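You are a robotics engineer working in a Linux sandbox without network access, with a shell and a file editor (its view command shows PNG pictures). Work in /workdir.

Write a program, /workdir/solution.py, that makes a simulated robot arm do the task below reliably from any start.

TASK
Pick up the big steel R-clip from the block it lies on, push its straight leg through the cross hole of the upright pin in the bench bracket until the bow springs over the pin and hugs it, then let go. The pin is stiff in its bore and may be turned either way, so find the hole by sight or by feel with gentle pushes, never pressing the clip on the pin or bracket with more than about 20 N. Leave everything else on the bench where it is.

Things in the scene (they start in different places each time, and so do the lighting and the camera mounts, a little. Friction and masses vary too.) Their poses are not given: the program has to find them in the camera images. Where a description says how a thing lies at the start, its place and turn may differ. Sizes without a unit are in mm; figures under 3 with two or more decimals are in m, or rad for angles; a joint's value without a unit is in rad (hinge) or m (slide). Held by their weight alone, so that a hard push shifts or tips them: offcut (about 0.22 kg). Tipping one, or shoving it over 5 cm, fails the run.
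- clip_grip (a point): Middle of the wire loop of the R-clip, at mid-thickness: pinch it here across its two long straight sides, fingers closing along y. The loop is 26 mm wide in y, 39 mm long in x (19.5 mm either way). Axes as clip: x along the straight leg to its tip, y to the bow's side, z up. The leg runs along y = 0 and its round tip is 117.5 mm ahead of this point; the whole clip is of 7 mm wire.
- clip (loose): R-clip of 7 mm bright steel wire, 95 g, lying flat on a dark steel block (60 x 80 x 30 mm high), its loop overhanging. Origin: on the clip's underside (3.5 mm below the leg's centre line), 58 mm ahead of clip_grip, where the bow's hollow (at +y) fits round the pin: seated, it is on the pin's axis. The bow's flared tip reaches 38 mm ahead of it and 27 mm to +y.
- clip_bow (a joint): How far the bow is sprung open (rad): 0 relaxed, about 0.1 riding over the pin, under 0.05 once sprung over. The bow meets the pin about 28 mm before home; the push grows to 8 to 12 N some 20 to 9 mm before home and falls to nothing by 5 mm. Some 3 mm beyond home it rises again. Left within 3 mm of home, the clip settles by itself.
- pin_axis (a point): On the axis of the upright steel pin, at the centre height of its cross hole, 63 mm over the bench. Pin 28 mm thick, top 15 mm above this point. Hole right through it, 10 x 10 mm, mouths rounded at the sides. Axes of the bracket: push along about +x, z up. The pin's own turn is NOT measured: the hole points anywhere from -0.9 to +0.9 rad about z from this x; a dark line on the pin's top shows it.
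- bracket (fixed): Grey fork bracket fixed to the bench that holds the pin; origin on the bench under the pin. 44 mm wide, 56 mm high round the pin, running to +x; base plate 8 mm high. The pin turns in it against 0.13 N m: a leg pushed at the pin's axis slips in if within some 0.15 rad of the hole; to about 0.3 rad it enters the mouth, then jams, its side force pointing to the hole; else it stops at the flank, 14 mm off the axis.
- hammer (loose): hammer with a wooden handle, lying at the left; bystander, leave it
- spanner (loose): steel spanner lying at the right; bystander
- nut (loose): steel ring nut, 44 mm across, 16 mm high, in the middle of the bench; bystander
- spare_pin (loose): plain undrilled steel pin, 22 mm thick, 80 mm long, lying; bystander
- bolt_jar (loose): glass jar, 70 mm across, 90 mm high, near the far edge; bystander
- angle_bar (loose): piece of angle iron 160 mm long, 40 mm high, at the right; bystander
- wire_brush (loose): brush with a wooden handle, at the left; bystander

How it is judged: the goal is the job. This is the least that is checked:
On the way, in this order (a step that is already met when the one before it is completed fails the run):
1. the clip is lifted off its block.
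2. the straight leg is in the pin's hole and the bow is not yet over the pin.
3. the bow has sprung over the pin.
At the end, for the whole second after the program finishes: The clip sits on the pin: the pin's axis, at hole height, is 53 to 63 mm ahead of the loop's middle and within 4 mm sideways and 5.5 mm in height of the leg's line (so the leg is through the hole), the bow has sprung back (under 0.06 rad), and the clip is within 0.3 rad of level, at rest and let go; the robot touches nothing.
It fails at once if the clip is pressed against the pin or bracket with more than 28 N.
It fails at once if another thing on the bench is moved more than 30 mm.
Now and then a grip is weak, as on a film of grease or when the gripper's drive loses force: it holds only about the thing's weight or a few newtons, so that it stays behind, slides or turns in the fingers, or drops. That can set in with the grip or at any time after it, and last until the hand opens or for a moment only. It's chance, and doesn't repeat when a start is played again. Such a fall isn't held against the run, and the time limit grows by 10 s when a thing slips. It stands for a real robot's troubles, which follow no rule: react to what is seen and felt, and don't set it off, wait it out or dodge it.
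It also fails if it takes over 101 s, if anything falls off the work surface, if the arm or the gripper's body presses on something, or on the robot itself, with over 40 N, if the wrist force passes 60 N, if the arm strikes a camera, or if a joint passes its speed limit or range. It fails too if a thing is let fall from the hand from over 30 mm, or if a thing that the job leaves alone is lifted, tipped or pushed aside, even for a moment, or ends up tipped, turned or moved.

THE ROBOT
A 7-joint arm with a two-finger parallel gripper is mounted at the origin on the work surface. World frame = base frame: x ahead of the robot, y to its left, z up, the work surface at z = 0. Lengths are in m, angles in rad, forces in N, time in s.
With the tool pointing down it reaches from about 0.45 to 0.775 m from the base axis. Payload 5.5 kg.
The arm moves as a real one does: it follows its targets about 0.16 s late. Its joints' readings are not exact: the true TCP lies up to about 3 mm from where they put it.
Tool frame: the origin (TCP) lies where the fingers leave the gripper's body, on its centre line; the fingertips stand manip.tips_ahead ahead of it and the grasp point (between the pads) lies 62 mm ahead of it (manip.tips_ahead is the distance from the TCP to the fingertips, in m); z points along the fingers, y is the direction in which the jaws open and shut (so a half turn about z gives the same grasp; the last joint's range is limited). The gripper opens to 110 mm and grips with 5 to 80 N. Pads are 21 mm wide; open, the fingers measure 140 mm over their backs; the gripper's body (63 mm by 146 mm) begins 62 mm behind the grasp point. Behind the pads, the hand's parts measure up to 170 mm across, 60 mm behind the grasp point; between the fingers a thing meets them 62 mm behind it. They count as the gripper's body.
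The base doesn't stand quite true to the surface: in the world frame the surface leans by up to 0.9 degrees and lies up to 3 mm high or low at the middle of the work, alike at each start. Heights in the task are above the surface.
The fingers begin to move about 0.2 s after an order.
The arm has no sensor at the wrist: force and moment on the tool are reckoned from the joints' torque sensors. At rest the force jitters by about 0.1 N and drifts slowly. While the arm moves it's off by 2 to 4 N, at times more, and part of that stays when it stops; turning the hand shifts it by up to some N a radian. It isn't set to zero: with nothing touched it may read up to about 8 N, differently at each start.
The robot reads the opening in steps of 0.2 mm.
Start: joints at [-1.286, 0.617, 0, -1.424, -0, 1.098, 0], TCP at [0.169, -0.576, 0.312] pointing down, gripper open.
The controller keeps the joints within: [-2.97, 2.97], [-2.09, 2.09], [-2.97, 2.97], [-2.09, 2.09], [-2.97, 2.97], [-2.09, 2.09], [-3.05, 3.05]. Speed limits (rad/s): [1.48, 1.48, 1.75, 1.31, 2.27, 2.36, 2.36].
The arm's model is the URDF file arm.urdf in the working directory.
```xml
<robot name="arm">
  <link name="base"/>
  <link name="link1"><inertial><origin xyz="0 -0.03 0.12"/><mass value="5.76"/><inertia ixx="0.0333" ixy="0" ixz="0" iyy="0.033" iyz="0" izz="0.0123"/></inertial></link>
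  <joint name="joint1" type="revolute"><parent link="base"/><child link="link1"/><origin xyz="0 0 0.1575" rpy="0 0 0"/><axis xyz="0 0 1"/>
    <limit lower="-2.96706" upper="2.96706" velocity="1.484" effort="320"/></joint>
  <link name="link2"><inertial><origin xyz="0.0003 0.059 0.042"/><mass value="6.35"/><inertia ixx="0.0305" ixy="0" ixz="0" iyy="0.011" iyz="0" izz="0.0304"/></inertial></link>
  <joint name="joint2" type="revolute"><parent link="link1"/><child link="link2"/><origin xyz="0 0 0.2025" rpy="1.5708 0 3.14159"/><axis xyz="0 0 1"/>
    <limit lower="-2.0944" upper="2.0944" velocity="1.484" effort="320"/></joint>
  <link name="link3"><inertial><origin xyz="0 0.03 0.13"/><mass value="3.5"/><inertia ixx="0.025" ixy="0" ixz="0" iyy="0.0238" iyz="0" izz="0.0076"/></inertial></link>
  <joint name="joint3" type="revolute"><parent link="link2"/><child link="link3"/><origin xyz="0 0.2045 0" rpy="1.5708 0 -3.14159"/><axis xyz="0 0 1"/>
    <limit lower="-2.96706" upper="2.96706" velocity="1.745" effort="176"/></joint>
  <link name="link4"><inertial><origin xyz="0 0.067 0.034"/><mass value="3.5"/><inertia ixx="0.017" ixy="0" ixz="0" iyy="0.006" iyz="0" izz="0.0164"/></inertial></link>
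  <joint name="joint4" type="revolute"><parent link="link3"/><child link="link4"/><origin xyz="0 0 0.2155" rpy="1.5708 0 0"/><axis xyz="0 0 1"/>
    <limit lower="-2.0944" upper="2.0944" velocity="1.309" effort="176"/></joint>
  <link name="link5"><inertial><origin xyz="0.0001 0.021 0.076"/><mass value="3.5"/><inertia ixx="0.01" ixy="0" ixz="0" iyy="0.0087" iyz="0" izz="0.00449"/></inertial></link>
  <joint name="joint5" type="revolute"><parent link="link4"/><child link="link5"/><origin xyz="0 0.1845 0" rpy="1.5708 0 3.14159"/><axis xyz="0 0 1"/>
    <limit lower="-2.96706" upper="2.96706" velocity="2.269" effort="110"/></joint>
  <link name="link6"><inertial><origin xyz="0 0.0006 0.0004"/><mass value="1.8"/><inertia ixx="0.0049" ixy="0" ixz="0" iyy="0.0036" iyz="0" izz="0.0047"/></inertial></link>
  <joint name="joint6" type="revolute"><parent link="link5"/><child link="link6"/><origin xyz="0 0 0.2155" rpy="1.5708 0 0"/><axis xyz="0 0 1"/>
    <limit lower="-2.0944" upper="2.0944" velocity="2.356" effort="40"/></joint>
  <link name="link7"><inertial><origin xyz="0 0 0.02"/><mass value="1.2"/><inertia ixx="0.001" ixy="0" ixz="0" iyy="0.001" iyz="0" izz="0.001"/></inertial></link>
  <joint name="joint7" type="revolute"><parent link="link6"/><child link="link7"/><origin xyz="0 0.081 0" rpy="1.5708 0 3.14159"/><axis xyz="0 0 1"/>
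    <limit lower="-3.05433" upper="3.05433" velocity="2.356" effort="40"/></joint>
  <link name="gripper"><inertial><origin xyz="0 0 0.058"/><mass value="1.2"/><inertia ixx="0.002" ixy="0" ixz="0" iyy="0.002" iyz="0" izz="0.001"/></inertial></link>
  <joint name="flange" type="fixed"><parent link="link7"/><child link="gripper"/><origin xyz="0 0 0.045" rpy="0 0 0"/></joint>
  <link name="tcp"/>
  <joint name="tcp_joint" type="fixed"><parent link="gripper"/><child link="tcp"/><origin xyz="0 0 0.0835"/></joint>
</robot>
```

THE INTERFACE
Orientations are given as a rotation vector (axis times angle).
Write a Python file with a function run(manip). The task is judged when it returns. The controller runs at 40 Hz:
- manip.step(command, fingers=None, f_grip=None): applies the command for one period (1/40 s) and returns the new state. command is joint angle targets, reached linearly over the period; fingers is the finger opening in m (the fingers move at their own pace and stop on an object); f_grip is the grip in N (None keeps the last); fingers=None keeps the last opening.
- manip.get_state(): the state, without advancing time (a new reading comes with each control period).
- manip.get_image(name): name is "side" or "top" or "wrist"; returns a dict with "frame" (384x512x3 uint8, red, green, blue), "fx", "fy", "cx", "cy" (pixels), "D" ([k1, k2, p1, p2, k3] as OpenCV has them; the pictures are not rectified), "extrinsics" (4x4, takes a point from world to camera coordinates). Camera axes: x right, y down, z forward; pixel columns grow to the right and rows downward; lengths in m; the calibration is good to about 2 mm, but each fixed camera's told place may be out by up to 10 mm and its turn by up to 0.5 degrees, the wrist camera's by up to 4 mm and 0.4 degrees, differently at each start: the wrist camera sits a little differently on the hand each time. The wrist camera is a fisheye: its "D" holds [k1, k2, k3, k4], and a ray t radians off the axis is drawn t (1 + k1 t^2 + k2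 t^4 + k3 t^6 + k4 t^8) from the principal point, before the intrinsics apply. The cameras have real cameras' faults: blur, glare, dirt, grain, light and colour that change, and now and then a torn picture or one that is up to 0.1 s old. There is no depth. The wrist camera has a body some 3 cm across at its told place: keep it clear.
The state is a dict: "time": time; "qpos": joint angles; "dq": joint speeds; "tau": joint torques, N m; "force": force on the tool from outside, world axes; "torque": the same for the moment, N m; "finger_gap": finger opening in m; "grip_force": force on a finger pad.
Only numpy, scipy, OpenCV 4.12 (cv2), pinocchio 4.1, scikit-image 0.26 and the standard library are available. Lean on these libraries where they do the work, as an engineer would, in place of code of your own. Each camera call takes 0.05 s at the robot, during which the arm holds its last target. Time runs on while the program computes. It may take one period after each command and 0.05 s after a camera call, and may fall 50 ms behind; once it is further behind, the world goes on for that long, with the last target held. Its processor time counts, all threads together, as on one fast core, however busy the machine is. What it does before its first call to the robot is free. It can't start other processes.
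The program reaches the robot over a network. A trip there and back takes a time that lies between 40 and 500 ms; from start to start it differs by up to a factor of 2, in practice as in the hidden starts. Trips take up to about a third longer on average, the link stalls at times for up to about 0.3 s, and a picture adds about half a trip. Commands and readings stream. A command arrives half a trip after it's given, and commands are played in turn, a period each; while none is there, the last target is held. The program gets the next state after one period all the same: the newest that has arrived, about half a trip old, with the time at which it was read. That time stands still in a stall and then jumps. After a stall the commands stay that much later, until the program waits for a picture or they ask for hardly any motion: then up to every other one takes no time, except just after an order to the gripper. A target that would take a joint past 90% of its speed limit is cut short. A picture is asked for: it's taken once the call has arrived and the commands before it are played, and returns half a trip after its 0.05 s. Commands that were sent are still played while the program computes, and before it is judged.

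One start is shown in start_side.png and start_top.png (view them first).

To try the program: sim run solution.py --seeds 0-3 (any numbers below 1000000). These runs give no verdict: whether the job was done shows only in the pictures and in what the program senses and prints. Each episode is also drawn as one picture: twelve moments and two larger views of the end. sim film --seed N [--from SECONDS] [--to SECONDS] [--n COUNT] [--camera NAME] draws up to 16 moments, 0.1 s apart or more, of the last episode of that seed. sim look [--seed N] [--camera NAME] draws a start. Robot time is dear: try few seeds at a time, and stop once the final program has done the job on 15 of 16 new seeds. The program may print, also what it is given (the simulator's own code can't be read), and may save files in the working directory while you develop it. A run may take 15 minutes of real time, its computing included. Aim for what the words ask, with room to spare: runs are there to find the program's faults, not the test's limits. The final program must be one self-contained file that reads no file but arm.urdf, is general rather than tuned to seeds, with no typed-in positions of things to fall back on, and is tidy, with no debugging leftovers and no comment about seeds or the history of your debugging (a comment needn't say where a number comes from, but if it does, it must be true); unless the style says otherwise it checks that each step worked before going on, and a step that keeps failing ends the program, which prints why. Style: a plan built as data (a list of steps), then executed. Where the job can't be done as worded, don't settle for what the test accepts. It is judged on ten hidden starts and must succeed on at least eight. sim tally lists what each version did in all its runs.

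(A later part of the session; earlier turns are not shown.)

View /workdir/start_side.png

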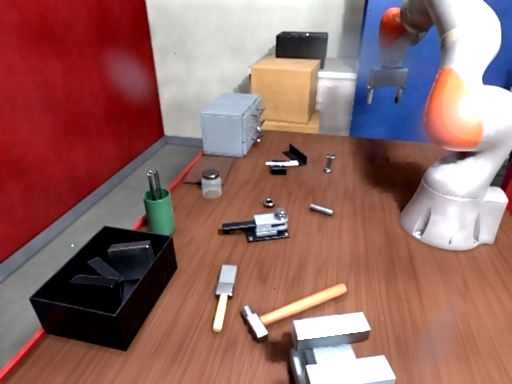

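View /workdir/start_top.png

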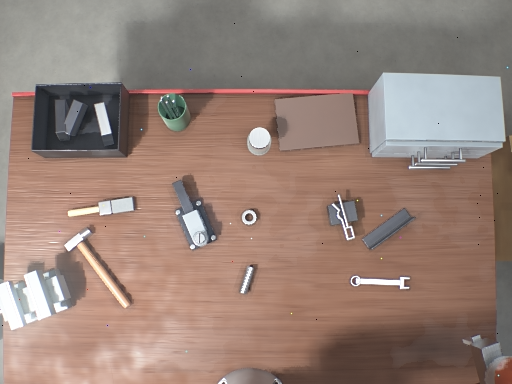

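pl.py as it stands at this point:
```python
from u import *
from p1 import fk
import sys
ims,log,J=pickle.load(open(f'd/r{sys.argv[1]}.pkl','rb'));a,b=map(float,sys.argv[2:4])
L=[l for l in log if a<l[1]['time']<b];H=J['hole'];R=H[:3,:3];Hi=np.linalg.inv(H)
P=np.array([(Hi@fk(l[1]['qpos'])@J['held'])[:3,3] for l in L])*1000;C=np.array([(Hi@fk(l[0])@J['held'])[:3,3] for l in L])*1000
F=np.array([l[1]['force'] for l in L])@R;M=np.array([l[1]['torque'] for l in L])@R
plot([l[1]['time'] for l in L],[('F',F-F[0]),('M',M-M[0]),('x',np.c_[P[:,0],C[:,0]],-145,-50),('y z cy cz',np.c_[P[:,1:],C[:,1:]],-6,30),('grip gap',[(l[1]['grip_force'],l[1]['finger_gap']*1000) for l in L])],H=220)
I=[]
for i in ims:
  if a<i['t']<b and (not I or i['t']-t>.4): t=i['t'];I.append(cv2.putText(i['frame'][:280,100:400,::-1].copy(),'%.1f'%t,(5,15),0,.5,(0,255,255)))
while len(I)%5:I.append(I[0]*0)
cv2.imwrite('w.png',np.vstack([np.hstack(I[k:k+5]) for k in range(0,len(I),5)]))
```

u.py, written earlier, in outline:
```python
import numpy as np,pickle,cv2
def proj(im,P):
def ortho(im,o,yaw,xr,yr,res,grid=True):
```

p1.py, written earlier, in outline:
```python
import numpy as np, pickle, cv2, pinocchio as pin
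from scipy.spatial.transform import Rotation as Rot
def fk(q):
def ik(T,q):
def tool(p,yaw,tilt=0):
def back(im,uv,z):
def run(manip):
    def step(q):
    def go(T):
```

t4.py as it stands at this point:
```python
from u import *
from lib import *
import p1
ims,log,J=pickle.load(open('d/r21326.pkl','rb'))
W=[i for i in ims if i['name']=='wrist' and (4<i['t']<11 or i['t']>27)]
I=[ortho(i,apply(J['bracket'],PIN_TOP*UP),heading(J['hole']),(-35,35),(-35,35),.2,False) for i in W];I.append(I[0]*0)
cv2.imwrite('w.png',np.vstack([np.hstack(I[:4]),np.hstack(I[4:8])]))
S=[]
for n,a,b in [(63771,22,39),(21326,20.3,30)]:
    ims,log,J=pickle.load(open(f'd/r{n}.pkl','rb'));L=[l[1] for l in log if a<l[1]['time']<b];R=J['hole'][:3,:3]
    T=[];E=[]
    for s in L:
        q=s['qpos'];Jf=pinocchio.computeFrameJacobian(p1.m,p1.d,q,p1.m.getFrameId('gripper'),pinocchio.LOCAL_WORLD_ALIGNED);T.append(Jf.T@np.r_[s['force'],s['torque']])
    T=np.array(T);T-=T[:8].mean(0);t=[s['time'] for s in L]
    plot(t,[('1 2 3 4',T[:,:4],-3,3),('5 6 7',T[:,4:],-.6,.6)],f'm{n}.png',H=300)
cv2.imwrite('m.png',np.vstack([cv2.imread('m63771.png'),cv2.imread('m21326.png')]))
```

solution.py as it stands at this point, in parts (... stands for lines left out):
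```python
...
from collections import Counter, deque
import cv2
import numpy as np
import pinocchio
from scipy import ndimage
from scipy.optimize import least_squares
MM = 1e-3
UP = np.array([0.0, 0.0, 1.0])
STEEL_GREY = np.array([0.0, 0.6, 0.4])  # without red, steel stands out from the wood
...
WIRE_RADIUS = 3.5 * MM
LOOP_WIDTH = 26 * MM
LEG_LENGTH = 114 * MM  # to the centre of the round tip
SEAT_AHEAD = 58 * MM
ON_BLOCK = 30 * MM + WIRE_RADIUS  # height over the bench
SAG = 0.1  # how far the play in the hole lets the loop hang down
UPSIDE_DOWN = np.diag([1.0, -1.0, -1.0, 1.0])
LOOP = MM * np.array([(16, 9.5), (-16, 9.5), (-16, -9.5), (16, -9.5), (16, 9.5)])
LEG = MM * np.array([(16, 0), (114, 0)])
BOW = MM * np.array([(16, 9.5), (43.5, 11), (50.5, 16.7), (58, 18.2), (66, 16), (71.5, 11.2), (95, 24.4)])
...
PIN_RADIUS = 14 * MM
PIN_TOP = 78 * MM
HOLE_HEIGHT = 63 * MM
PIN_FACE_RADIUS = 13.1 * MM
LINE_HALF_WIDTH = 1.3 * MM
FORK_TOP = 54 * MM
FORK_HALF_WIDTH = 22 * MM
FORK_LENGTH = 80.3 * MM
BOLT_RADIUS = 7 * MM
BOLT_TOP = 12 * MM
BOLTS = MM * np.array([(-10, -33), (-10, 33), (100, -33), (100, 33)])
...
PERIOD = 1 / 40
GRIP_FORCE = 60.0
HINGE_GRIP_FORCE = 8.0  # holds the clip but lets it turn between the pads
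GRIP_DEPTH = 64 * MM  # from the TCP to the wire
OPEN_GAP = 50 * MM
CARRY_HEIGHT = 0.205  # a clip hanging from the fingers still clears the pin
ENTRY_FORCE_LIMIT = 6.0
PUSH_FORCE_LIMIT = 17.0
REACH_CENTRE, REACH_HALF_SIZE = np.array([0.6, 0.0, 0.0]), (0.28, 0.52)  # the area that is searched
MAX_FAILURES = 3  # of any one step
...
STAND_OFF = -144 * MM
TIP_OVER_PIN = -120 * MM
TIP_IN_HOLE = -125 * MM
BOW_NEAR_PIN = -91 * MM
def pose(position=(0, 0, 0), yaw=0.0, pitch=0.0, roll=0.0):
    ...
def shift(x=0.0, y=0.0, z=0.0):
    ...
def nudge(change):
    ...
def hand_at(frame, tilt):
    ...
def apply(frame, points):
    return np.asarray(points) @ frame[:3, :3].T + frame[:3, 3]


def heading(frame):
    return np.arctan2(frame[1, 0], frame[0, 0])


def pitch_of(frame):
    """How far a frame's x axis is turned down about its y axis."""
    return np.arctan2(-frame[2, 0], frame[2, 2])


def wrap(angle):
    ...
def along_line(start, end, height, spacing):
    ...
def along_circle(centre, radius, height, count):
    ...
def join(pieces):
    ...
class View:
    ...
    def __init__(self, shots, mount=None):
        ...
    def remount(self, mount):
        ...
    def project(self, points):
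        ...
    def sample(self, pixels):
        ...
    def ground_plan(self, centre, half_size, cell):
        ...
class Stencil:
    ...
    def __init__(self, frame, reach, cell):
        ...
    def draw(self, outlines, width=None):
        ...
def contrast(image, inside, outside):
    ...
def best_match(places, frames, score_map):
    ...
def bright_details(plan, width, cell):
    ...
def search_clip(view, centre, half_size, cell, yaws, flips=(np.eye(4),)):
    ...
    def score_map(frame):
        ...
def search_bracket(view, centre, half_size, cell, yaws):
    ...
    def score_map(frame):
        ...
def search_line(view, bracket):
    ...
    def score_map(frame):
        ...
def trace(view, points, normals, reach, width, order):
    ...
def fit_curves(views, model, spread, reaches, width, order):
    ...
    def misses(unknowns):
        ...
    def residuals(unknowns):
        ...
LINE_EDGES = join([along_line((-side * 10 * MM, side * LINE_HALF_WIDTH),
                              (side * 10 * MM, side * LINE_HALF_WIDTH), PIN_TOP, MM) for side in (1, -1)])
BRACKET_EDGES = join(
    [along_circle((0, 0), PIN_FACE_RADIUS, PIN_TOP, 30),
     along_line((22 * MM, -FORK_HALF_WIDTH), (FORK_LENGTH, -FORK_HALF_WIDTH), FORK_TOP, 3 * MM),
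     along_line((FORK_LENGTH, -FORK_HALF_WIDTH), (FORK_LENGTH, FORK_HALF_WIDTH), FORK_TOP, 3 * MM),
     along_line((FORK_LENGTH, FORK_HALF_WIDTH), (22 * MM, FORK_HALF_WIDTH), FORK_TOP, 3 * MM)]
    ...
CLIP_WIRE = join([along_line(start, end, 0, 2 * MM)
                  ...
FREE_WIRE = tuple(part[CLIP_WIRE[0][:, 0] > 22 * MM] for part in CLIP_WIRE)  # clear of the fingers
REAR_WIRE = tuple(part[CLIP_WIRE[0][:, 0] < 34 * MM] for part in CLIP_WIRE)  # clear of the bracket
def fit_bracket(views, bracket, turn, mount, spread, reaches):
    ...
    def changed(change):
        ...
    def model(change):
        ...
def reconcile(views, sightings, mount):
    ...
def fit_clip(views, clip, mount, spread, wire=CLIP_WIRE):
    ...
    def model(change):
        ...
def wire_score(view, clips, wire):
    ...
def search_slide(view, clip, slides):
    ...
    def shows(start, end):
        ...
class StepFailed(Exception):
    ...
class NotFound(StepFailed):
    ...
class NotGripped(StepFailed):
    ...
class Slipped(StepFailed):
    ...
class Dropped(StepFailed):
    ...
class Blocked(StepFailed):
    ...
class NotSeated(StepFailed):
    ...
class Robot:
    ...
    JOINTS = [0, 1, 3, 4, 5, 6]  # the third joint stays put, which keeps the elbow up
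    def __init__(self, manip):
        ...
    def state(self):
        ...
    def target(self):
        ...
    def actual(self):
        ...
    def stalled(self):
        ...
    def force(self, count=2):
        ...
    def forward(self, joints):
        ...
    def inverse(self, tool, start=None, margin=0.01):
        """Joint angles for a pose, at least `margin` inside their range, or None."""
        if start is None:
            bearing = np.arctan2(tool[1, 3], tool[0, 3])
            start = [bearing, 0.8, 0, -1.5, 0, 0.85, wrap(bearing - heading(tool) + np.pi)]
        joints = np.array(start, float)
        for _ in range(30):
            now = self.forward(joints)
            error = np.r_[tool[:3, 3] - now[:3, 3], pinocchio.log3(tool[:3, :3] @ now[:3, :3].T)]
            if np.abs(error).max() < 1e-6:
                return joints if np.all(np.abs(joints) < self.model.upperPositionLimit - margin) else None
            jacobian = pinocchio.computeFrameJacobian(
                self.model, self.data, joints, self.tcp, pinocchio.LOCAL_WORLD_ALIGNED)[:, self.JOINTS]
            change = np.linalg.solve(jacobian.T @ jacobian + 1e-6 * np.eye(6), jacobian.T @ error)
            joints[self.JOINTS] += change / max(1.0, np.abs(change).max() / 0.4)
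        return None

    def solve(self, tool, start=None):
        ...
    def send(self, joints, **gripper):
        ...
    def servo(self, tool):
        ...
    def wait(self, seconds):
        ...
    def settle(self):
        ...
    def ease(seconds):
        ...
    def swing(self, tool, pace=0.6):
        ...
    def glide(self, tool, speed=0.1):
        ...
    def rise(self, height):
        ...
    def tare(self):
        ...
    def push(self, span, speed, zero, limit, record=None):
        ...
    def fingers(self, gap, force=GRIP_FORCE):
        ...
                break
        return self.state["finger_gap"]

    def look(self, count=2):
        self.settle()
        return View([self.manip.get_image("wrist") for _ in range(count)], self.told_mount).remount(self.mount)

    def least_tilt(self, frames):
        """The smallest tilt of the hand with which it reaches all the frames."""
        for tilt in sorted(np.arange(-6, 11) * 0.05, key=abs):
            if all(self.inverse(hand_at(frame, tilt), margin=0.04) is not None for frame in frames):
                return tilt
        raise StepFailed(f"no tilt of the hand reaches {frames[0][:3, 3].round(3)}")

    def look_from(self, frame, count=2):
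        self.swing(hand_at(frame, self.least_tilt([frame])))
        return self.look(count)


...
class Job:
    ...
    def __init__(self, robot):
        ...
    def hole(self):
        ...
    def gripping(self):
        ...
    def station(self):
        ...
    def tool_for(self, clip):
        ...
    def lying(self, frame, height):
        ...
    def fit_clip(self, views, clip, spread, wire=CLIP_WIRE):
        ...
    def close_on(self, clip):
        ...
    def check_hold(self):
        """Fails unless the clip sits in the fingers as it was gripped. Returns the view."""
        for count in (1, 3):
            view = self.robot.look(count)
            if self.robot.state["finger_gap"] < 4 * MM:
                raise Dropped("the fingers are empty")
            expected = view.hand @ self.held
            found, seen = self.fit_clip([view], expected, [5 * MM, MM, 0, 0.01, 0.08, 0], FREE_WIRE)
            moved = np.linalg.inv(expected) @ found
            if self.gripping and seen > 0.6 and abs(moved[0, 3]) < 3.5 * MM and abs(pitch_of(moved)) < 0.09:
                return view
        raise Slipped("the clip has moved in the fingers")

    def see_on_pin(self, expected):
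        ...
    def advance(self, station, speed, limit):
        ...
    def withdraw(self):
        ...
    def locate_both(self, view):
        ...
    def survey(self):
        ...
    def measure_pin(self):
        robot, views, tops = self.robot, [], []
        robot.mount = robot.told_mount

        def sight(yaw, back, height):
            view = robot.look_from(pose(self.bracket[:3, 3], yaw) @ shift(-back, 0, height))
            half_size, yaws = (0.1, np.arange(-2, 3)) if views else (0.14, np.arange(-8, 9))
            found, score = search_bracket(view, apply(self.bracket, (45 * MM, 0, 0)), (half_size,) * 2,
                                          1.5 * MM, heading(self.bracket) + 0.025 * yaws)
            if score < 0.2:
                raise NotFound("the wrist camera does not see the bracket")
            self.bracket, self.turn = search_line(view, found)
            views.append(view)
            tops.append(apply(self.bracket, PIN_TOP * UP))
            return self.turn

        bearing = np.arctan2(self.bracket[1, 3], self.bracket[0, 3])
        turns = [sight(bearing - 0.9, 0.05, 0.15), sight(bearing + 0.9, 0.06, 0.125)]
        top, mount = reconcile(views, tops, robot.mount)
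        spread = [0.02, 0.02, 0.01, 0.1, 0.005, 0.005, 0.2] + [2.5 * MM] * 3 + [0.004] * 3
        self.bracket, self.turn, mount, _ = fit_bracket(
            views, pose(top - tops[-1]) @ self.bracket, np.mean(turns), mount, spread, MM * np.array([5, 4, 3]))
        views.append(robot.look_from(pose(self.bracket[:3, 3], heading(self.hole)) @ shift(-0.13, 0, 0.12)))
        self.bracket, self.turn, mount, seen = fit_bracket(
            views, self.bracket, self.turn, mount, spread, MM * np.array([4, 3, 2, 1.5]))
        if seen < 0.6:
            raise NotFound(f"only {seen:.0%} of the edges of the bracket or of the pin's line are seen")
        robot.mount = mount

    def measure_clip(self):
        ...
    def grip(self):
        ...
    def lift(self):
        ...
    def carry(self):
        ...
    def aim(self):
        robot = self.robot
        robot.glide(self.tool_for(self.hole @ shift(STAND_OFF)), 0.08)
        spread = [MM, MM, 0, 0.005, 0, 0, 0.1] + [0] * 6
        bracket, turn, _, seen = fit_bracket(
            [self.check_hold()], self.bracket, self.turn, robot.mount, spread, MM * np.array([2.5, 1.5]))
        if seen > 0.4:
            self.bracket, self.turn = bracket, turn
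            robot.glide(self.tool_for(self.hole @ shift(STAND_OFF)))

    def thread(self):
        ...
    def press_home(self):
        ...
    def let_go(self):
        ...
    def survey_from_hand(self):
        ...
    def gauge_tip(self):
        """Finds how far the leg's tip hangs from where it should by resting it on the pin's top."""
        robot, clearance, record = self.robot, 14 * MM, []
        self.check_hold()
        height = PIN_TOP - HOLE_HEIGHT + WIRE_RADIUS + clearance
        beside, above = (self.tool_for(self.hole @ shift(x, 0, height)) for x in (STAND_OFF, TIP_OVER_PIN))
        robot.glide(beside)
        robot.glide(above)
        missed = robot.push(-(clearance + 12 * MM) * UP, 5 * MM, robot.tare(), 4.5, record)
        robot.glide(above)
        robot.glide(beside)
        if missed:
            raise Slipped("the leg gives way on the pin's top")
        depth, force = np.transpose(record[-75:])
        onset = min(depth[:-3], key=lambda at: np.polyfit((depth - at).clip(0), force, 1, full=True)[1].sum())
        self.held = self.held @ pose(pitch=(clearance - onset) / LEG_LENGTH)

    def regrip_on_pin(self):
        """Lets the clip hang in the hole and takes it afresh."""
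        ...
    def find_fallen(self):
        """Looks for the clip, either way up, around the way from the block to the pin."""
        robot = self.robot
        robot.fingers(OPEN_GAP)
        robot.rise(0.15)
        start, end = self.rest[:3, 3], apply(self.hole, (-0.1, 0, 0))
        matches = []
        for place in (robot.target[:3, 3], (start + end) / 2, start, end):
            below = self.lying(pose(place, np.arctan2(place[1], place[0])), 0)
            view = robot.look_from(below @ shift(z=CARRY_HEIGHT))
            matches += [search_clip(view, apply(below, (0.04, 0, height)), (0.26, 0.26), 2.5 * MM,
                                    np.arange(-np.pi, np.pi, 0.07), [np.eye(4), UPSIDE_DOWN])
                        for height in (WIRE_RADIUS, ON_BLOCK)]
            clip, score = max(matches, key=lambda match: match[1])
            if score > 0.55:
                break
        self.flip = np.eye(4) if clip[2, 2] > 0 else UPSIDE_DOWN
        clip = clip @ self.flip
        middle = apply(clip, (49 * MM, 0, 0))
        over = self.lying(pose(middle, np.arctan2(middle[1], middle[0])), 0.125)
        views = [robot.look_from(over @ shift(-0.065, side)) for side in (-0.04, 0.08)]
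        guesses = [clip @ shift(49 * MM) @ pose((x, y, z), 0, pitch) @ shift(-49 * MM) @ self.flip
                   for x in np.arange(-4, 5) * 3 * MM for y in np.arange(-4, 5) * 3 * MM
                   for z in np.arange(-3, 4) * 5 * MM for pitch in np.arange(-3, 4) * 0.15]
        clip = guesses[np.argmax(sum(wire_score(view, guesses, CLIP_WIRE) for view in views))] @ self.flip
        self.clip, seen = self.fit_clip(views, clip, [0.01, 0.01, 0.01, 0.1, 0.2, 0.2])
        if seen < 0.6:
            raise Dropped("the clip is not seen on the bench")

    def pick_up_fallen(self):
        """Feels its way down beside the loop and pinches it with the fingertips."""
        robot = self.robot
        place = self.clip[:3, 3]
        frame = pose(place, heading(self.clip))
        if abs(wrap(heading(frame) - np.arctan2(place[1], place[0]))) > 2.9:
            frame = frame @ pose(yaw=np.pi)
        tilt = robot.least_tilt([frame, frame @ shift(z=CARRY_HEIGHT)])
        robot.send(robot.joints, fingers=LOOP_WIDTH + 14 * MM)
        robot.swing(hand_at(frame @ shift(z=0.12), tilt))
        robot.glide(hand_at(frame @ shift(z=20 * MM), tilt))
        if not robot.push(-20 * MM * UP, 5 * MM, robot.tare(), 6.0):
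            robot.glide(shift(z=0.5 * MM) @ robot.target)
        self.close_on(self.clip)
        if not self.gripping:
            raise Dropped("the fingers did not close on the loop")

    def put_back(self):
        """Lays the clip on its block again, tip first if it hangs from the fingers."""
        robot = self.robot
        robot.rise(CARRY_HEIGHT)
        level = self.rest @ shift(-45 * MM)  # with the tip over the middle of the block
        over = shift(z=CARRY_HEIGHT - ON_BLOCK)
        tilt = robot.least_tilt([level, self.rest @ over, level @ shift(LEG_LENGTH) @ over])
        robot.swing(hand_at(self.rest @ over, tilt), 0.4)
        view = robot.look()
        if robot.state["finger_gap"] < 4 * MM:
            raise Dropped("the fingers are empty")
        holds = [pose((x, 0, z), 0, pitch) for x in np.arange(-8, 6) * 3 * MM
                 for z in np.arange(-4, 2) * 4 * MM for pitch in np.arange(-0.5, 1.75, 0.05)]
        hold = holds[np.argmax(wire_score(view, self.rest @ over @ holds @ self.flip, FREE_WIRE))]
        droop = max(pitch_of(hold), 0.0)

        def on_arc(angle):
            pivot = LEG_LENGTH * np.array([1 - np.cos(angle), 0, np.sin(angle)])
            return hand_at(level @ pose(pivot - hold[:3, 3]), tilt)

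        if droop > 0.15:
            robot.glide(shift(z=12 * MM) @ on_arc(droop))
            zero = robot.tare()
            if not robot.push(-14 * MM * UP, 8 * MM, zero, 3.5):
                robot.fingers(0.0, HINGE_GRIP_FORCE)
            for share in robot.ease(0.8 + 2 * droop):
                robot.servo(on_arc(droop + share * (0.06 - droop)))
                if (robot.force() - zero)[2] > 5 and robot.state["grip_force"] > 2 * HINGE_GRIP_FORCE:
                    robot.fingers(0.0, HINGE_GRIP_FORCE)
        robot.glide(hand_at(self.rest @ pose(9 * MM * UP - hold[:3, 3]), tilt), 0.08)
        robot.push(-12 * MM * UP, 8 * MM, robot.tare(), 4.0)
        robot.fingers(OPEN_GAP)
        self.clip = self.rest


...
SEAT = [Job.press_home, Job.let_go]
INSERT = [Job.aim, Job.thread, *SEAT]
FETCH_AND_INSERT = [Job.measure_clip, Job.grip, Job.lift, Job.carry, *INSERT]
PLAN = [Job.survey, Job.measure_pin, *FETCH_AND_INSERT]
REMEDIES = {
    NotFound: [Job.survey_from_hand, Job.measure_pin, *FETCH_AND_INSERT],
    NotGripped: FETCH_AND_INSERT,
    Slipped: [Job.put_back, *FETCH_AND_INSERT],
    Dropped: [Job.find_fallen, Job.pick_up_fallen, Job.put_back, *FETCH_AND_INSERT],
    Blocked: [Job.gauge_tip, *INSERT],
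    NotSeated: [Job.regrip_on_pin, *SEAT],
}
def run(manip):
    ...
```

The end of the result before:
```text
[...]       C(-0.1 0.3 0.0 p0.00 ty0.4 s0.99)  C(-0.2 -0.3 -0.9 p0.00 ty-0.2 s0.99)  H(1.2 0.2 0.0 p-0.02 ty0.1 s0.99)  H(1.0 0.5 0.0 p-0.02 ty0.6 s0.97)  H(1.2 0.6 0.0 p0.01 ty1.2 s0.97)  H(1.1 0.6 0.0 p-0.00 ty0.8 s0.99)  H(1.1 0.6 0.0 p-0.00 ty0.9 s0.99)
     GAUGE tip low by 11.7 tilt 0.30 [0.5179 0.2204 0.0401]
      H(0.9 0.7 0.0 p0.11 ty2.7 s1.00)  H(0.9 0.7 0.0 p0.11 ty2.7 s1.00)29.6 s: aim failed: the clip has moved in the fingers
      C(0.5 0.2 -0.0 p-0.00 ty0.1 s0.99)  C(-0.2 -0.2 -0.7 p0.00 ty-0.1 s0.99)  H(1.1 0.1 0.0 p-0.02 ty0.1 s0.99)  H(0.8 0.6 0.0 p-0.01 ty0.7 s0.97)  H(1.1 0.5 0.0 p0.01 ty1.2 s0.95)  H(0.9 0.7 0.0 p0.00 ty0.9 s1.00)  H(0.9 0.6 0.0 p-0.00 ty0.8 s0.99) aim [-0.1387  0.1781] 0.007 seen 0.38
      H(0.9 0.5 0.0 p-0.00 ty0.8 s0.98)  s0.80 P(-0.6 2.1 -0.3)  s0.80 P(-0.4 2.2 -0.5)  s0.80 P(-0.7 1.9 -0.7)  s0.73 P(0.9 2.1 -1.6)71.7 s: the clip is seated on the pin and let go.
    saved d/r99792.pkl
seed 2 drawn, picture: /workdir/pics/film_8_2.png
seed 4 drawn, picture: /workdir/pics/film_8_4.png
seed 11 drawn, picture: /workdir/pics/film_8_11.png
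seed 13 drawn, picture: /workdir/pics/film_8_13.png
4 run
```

```bash
cd /workdir; python pl.py 99792 22 30; cp m.png m1.png; python pl.py 86626 24 54
```

View /workdir/m1.png

View /workdir/m.png

View /workdir/pics/film_8_4.png

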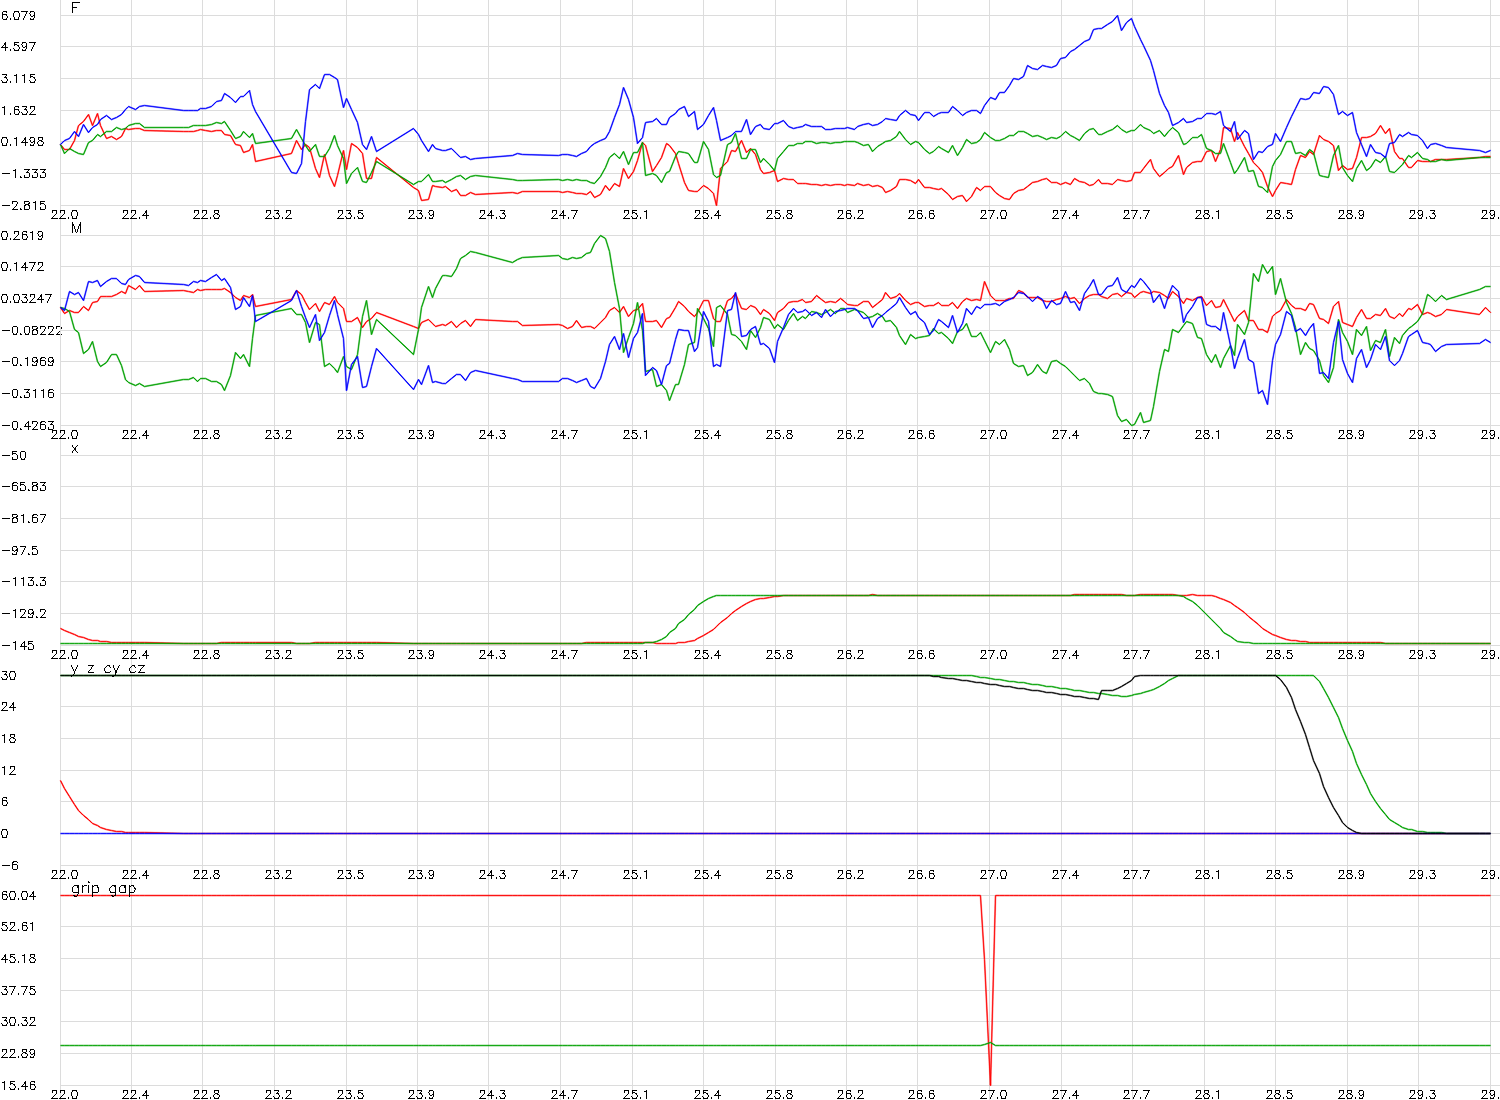

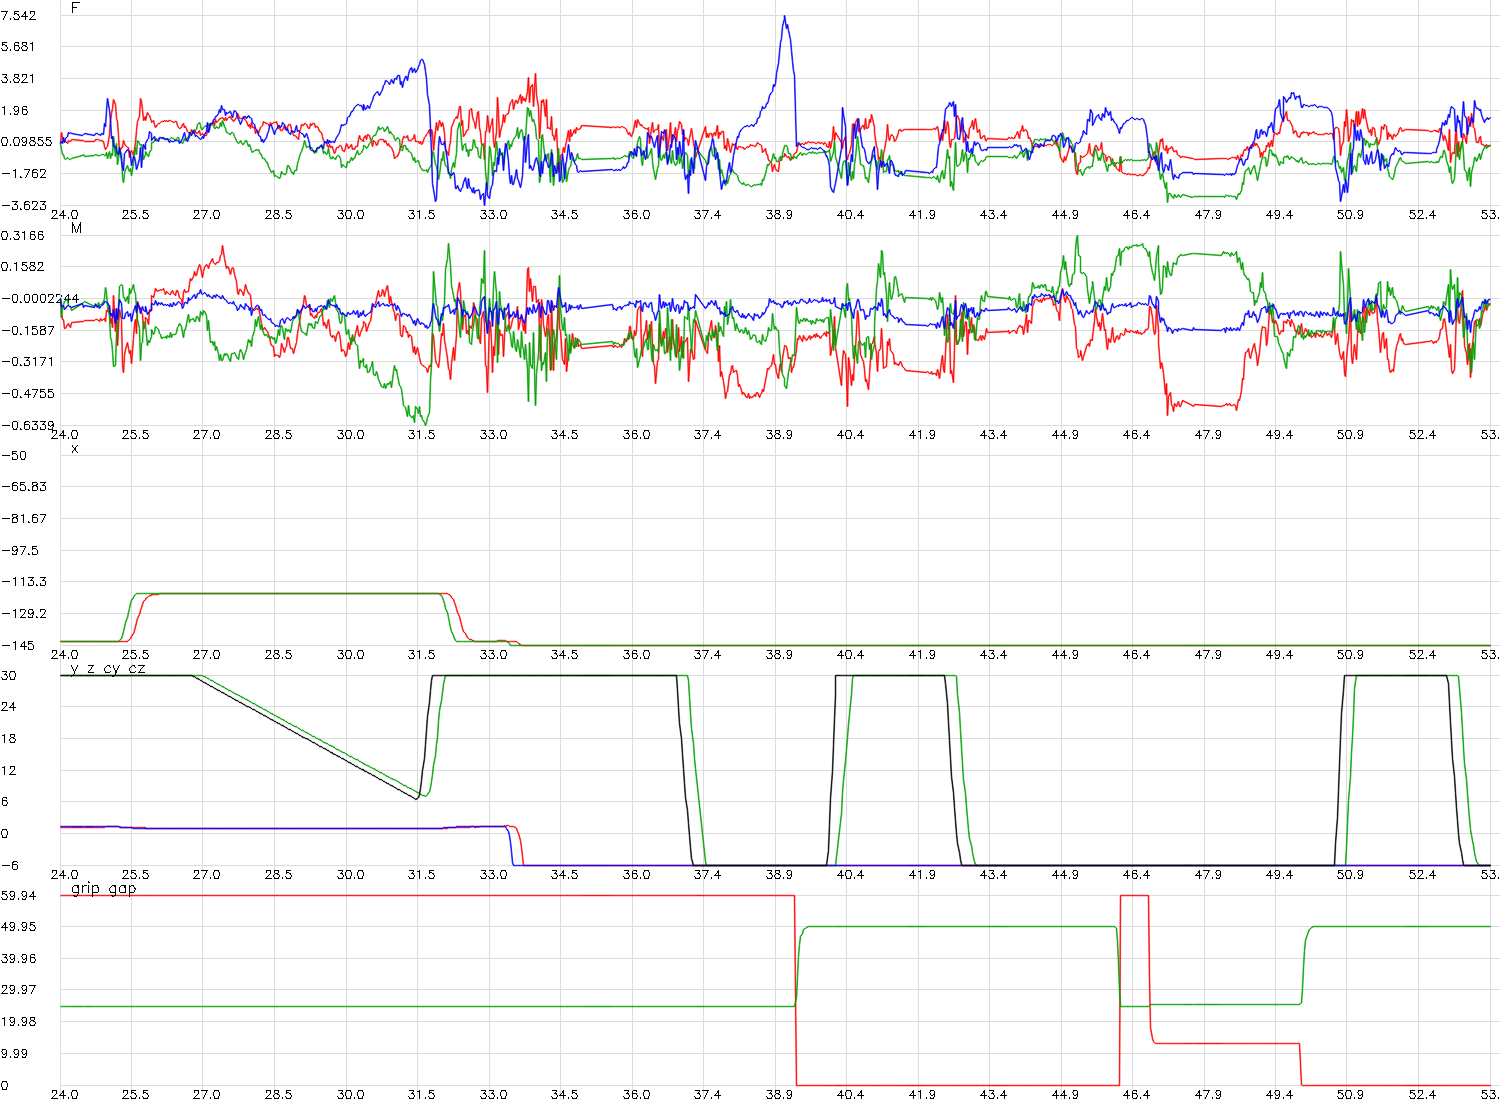

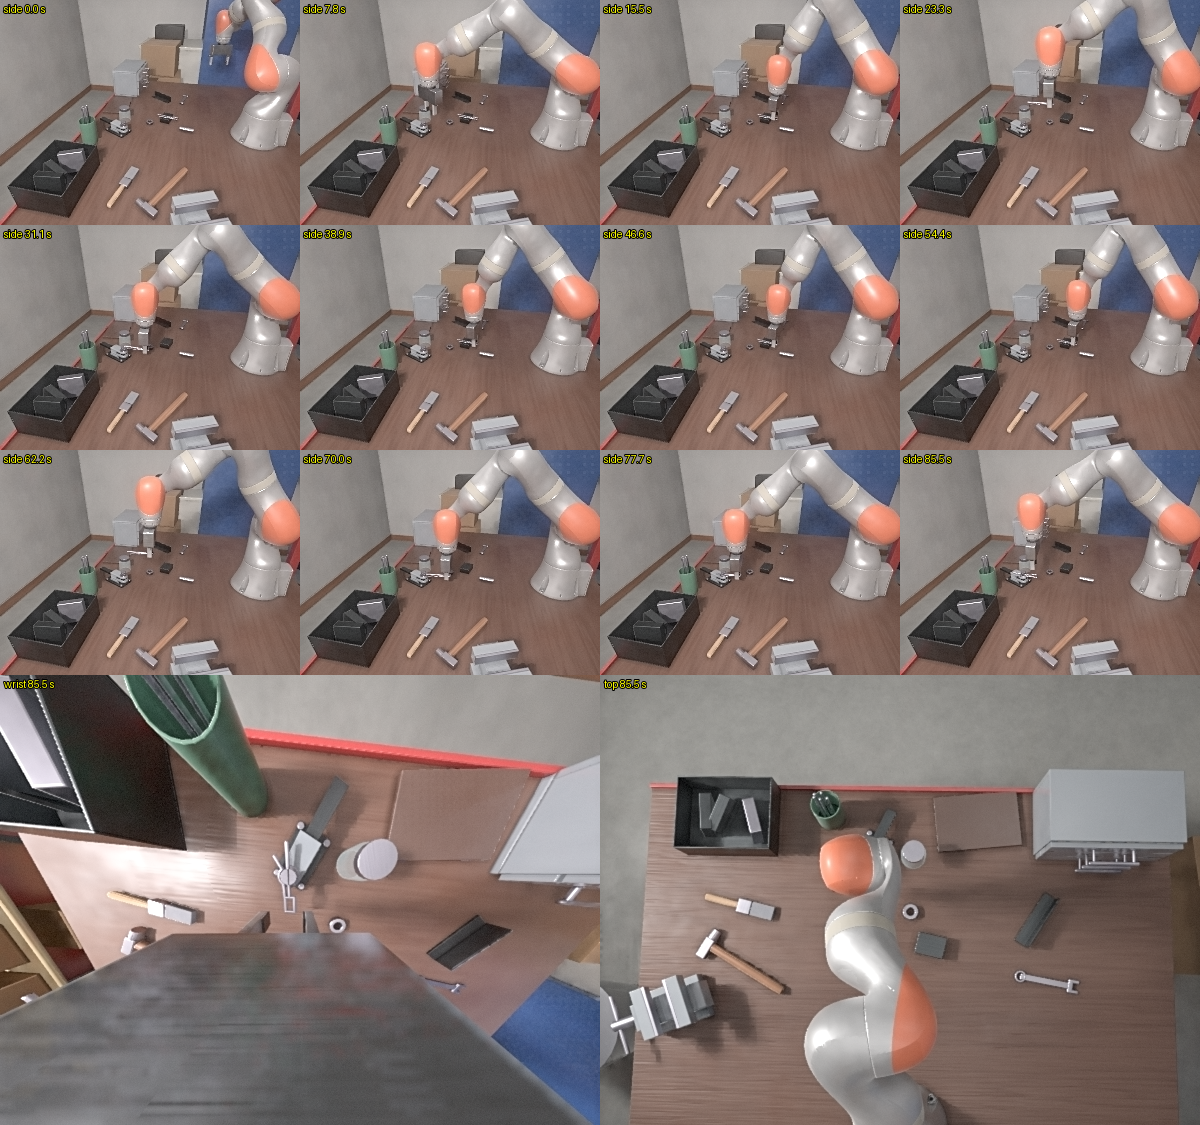

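```bash
cd /workdir; cat > t4.py <<'E'
from u import *
from solution import *
import p1
out=[]
for n in [21326,86626,40962,99792]:
    ims,log,J=pickle.load(open(f'd/r{n}.pkl','rb'));Hi=np.linalg.inv(J['hole']);W=[]
    print((J['mount']-J['told'])[:3,3]*1000,pinocchio.log3(J['mount'][:3,:3]@J['told'][:3,:3].T))
    for i in ims:
        if i['name']!='wrist':continue
        v=View([i],J['told']).remount(J['mount']);W.append((dict(i,extrinsics=v.to_camera),v.hand@J['held']))
    i,c=[(i,c) for i,c in W if np.linalg.norm((Hi@c)[:3,3]-[-.144,0,0])<.003][-1]
    out.append(np.hstack([ortho(i,c[:3,3],heading(c),(-25,175),(-30,30),.25),ortho(W[-1][0],W[-1][1][:3,3],heading(c),(-25,135),(-30,30),.25)]))
    L=[((Hi@p1.fk(l[1]['qpos'])@J['held'])[:3,3],l[1]['force']@J['hole'][:3,:3]) for l in log if l[1]['time']>i['t']]
    for x in (-.143,-.13,-.12,-.1,-.09,-.08,-.072,-.066,-.062,-.0585): print(x,np.mean([f for p,f in L if abs(p[0]-x)<.0007 and abs(p[2])<.002][:8],0).round(1),end=';')
    print()
cv2.imwrite('w.png',np.vstack(out))
E
python t4.py
```

View /workdir/w.png

```text
[-4.0746  3.1402  0.2379] [-0.0002 -0.0019 -0.0075]
-0.143 [-0.6  1.5 -3.6];-0.13 [-1.4  0.9 -5.2];-0.12 [-0.7  1.  -2.9];-0.1 [-1.8  1.  -5.3];-0.09 [-1.5  1.3 -4.9];-0.08 [-5.2  6.9 -5.2];-0.072 [-3.8  8.9 -3.7];-0.066 [ 1.5  9.3 -3.9];-0.062 [-0.9  6.7 -4.4];-0.0585 [ 0.5  4.3 -4. ];
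[-0.3611  2.452   0.1252] [ 0.0024 -0.0025 -0.0003]
-0.143 [ 2.7 -1.4 -0.7];-0.13 [ 0.8 -2.2 -1.2];-0.12 [ 0.2 -2.2 -0.6];-0.1 [ 1.9 -2.4 -1.3];-0.09 [ 0.  -1.4 -1.1];-0.08 [-2.3  2.2 -1.7];-0.072 [-1.7  5.8 -2.2];-0.066 [ 3.8  4.5 -1.6];-0.062 [-0.5  3.4 -1.7];-0.0585 [ 2.3  1.3 -2.1];
[-4.6169  3.9254 -3.19  ] [ 0.0003 -0.0018 -0.004 ]
-0.143 [-0.6  1.9 -2.8];-0.13 [-1.8  1.8 -3.3];-0.12 [ 0.4  0.9 -2.6];-0.1 [-1.4  0.6 -3.3];-0.09 [-0.2 -0.3 -5.6];-0.08 [-2.8  4.  -3.2];-0.072 [-5.1  7.1 -1.9];-0.066 [ 0.5  8.  -2.6];-0.062 [-2.3  5.  -3.4];-0.0585 [-0.5  3.5 -4.2];
[-1.718   4.4345 -0.4948] [ 0.0001  0.0003 -0.0063]
-0.143 [-0.1  2.7  1.3];-0.13 [0.8 2.5 1.3];-0.12 [-0.7  2.7  0.2];-0.1 [ 0.1  1.8 -0.2];-0.09 [-0.3  1.8  1.3];-0.08 [-2.5  7.  -0.3];-0.072 [-1.4  8.9  0.9];-0.066 [2.3 9.3 0.1];-0.062 [ 0.4  7.3 -0. ];-0.0585 [2.6 5.2 0.6];
```

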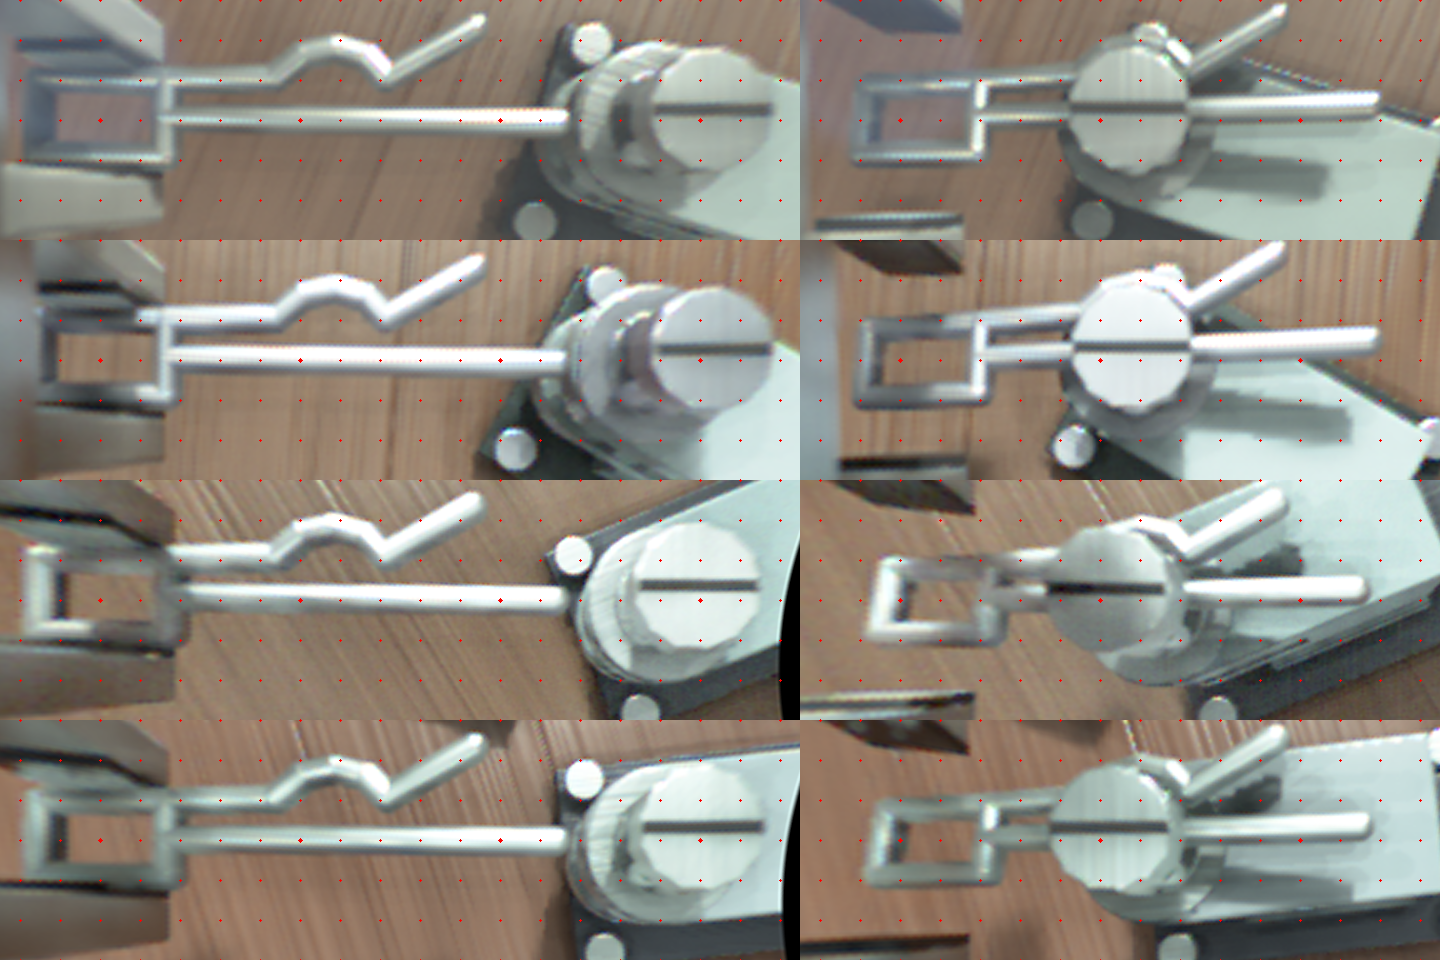

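```bash
cd /workdir; cat > ed.py <<'E'
def edit(pairs,f='solution.py'):
    s=open(f).read()
    for a,b in pairs:
        assert s.count(a)==1,(s.count(a),a)
        s=s.replace(a,b)
    open(f,'w').write(s)
E
python - <<'E'
from ed import edit
edit([
('''    def least_tilt(self, frames):
        """The smallest tilt of the hand with which it reaches all the frames."""
        for tilt in sorted(np.arange(-6, 11) * 0.05, key=abs):''','''    def choose_tilt(self, frames, wanted=0.0):
        """The tilt nearest the wanted one with which the hand reaches all the frames."""
        for tilt in sorted(np.arange(-12, 13) * 0.05, key=lambda tilt: abs(tilt - wanted)):'''),
('''Returns the view."""''','''Returns the view and the offset seen."""'''),
("                return view\n","                return view, moved\n"),
('''        spread = [MM, MM, 0, 0.005, 0, 0, 0.1] + [0] * 6
        bracket, turn, _, seen = fit_bracket(
            [self.check_hold()], self.bracket, self.turn, robot.mount, spread, MM * np.array([2.5, 1.5]))
        if seen > 0.4:
            self.bracket, self.turn = bracket, turn
            robot.glide(self.tool_for(self.hole @ shift(STAND_OFF)))
''','''        view, moved = self.check_hold()
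        # Highlights bias where the wire is seen, so the picture counts only as much as the jaws' centring.
        self.held = self.held @ shift(y=apply(moved, (LEG_LENGTH, 0, 0))[1] / 2)
        spread = [MM, MM, 0, 0.005, 0, 0, 0.1] + [0] * 6
        bracket, turn, _, seen = fit_bracket(
            [view], self.bracket, self.turn, robot.mount, spread, MM * np.array([2.5, 1.5]))
        if seen > 0.3:
            self.bracket, self.turn = bracket, turn
        robot.glide(self.tool_for(self.hole @ shift(STAND_OFF)))
'''),
("missed = robot.push(-(clearance + 12 * MM) * UP, 5 * MM, robot.tare(), 4.5, record)","robot.push(-(clearance + 12 * MM) * UP, 6 * MM, robot.tare(), 4.5, record)"),
('''        if missed:
            raise Slipped("the leg gives way on the pin's top")
        depth, force = np.transpose(record[-75:])
''','''        depth, force = np.transpose(record[-110:])
        if force[-1] - force.min() < 3.0:
            raise Slipped("the leg gives way on the pin's top")
'''),
('''(clearance - onset) / LEG_LENGTH)
''','''(clearance - onset) / LEG_LENGTH)
        if robot.inverse(self.tool_for(self.hole @ shift(STAND_OFF)), margin=0.02) is None:
            raise Slipped("the clip has turned too far in the fingers to be levelled")
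'''),
('''        frame = pose(place, heading(self.clip))
        if abs(wrap(heading(frame) - np.arctan2(place[1], place[0]))) > 2.9:
            frame = frame @ pose(yaw=np.pi)
        tilt = robot.least_tilt(''','''        turn = np.clip(wrap(heading(self.clip) - bearing(place)), -2.95, 2.95)  # the last joint's range
        frame = pose(place, bearing(place) + turn)
        self.tilt = tilt = robot.least_tilt('''),
("level @ shift(LEG_LENGTH) @ over])","level @ shift(LEG_LENGTH) @ over], self.tilt)"),
("def pitch_of(",'''def bearing(place):
    return np.arctan2(place[1], place[0])


def pitch_of('''),
("np.arctan2(place[1], place[0])), 0)","bearing(place)), 0)"),
("np.arctan2(middle[1], middle[0])","bearing(middle)"),
('''            bearing = np.arctan2(tool[1, 3], tool[0, 3])
            start = [bearing, 0.8, 0, -1.5, 0, 0.85, wrap(bearing - heading(tool) + np.pi)]''','''            outward = bearing(tool[:3, 3])
            start = [outward, 0.8, 0, -1.5, 0, 0.85, wrap(outward - heading(tool) + np.pi)]'''),
('''        bearing = np.arctan2(self.bracket[1, 3], self.bracket[0, 3])
        turns = [sight(bearing - 0.9, 0.05, 0.15), sight(bearing + 0.9''','''        outward = bearing(self.bracket[:3, 3])
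        turns = [sight(outward - 0.9, 0.05, 0.15), sight(outward + 0.9'''),
("pace=0.6","pace=0.7"),
])
s=open('solution.py').read().replace('least_tilt','choose_tilt');open('solution.py','w').write(s)
E
cat > x_inj.py <<'E'
import sys as _s
_st=_Rec.step;_I={'t':None,'done':False,'f':60.}
def _step(s,q,**k):
    f=_s._getframe();names=[]
    while f: names.append(f.f_code.co_name);f=f.f_back
    t=len(s.log)/40
    if _I['t'] is None and INJ[0] in names: _I['t']=t+INJ[1]
    if _I['t'] is not None and t>=_I['t'] and not _I['done']:
        if k.get('fingers',0)>.03: _I['done']=True
        elif t>_I['t']+INJ[2]: _I['done']=True;k=dict(fingers=0.,f_grip=60.)
        else: k=INJ[3] if not _I.get('sent') or k else {};_I['sent']=True
    return _st(s,q,**k)
_Rec.step=_step
E
cat > inj.sh <<'E'
(cat solution.py rec.py x_inj.py; echo "INJ=$2") > dev.py; sim run dev.py --seeds $1
E
sh inj.sh 3 "('carry',.5,99,dict(f_grip=8.))"; sh inj.sh 5 "('carry',1.0,.5,dict(fingers=.032))"; sh inj.sh 6 "('press_home',0,99,dict(f_grip=5.))"
```

```text
seed 3: ran (45.34 s, 1.16 s of it while the program computed)
  peaks (forces smoothed over 0.04 s; joint_speed as a share of its limit): {'wrist_N': 6.85, 'joint_speed': 0.69}
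  printed:
     pin [ 0.5156 -0.1451  0.0075] n [-0.001  -0.0016] turn 0.15 seen 0.92
      C(0.8 0.5 0.0 p0.00 ty-0.2 s0.99)  C(-0.2 -0.0 -0.7 p-0.00 ty-0.2 s0.98)  H(-0.7 1.0 0.0 p0.01 ty0.2 s0.99)  H(-0.8 1.3 0.0 p0.00 ty0.4 s0.99)  H(1.0 0.6 -0.0 p0.00 ty2.0 s1.00)  H(0.9 0.7 0.0 p0.00 ty1.9 s1.00)  H(0.9 0.6 0.0 p0.01 ty1.9 s1.00) aim [-0.3506  0.0793] 0.001 seen 0.63
      H(0.9 -0.3 0.0 p0.01 ty1.0 s1.00)  s0.70 P(1.3 0.5 1.1)  s0.70 P(1.9 0.4 1.3)  s0.71 P(1.5 0.3 0.8)  s0.77 P(-0.2 1.2 -1.8)43.9 s: the clip is seated on the pin and let go.
    saved d/r10142.pkl
seed 3 drawn, picture: /workdir/pics/film_9_3.png
1 run
seed 5: stopped at 40.02 s: the force at the wrist passed 60 N (40.02 s, 3.91 s of it while the program computed)
  peaks (forces smoothed over 0.04 s; joint_speed as a share of its limit): {'wrist_N': 68.35, 'joint_speed': 0.69}
  printed:
     pin [ 0.5429 -0.0808  0.0039] n [-0.0005 -0.0001] turn 0.85 seen 0.90
      C(1.7 0.2 0.0 p0.00 ty0.7 s0.99)  C(-0.2 -0.3 -0.4 p0.00 ty0.0 s0.99)  H(-0.5 -0.0 0.0 p0.01 ty0.6 s1.00)  H(-0.4 0.2 0.0 p-0.01 ty0.6 s1.00)26.4 s: carry failed: the fingers are empty
      C(1.9 0.1 -2.7 p-0.13 ty4.5 s1.00)saved d/r62272.pkl
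seed 5 drawn, picture: /workdir/pics/film_10_5.png
1 run
seed 6: ran (43.34 s, 1.51 s of it while the program computed)
  peaks (forces smoothed over 0.04 s; joint_speed as a share of its limit): {'wrist_N': 6.36, 'joint_speed': 0.7}
  printed:
     pin [0.5177 0.0722 0.007 ] n [ 0.0021 -0.0025] turn 0.86 seen 0.88
      C(0.1 -0.5 0.0 p-0.00 ty1.0 s0.99)  C(-0.1 0.3 -0.0 p0.00 ty0.3 s0.99)  H(-0.1 1.1 -0.0 p-0.01 ty0.2 s0.99)  H(-0.4 1.4 0.0 p-0.02 ty0.2 s0.97)  H(1.2 0.8 0.0 p-0.02 ty1.0 s0.99)  H(1.1 0.7 0.0 p-0.03 ty0.7 s0.99)  H(1.0 0.8 -0.0 p-0.03 ty0.4 s1.00) aim [-0.9426  0.024 ] 0.004 seen 0.80
      H(1.2 0.6 0.0 p-0.02 ty0.4 s1.00)  s0.61 P(0.8 1.5 0.5)  s0.61 P(-1.9 1.4 -0.2)  s0.69 P(-1.8 1.6 -0.3)  s0.76 P(-1.2 1.4 -1.0)42.0 s: the clip is seated on the pin and let go.
    saved d/r60308.pkl
seed 6 drawn, picture: /workdir/pics/film_11_6.png
1 run
```

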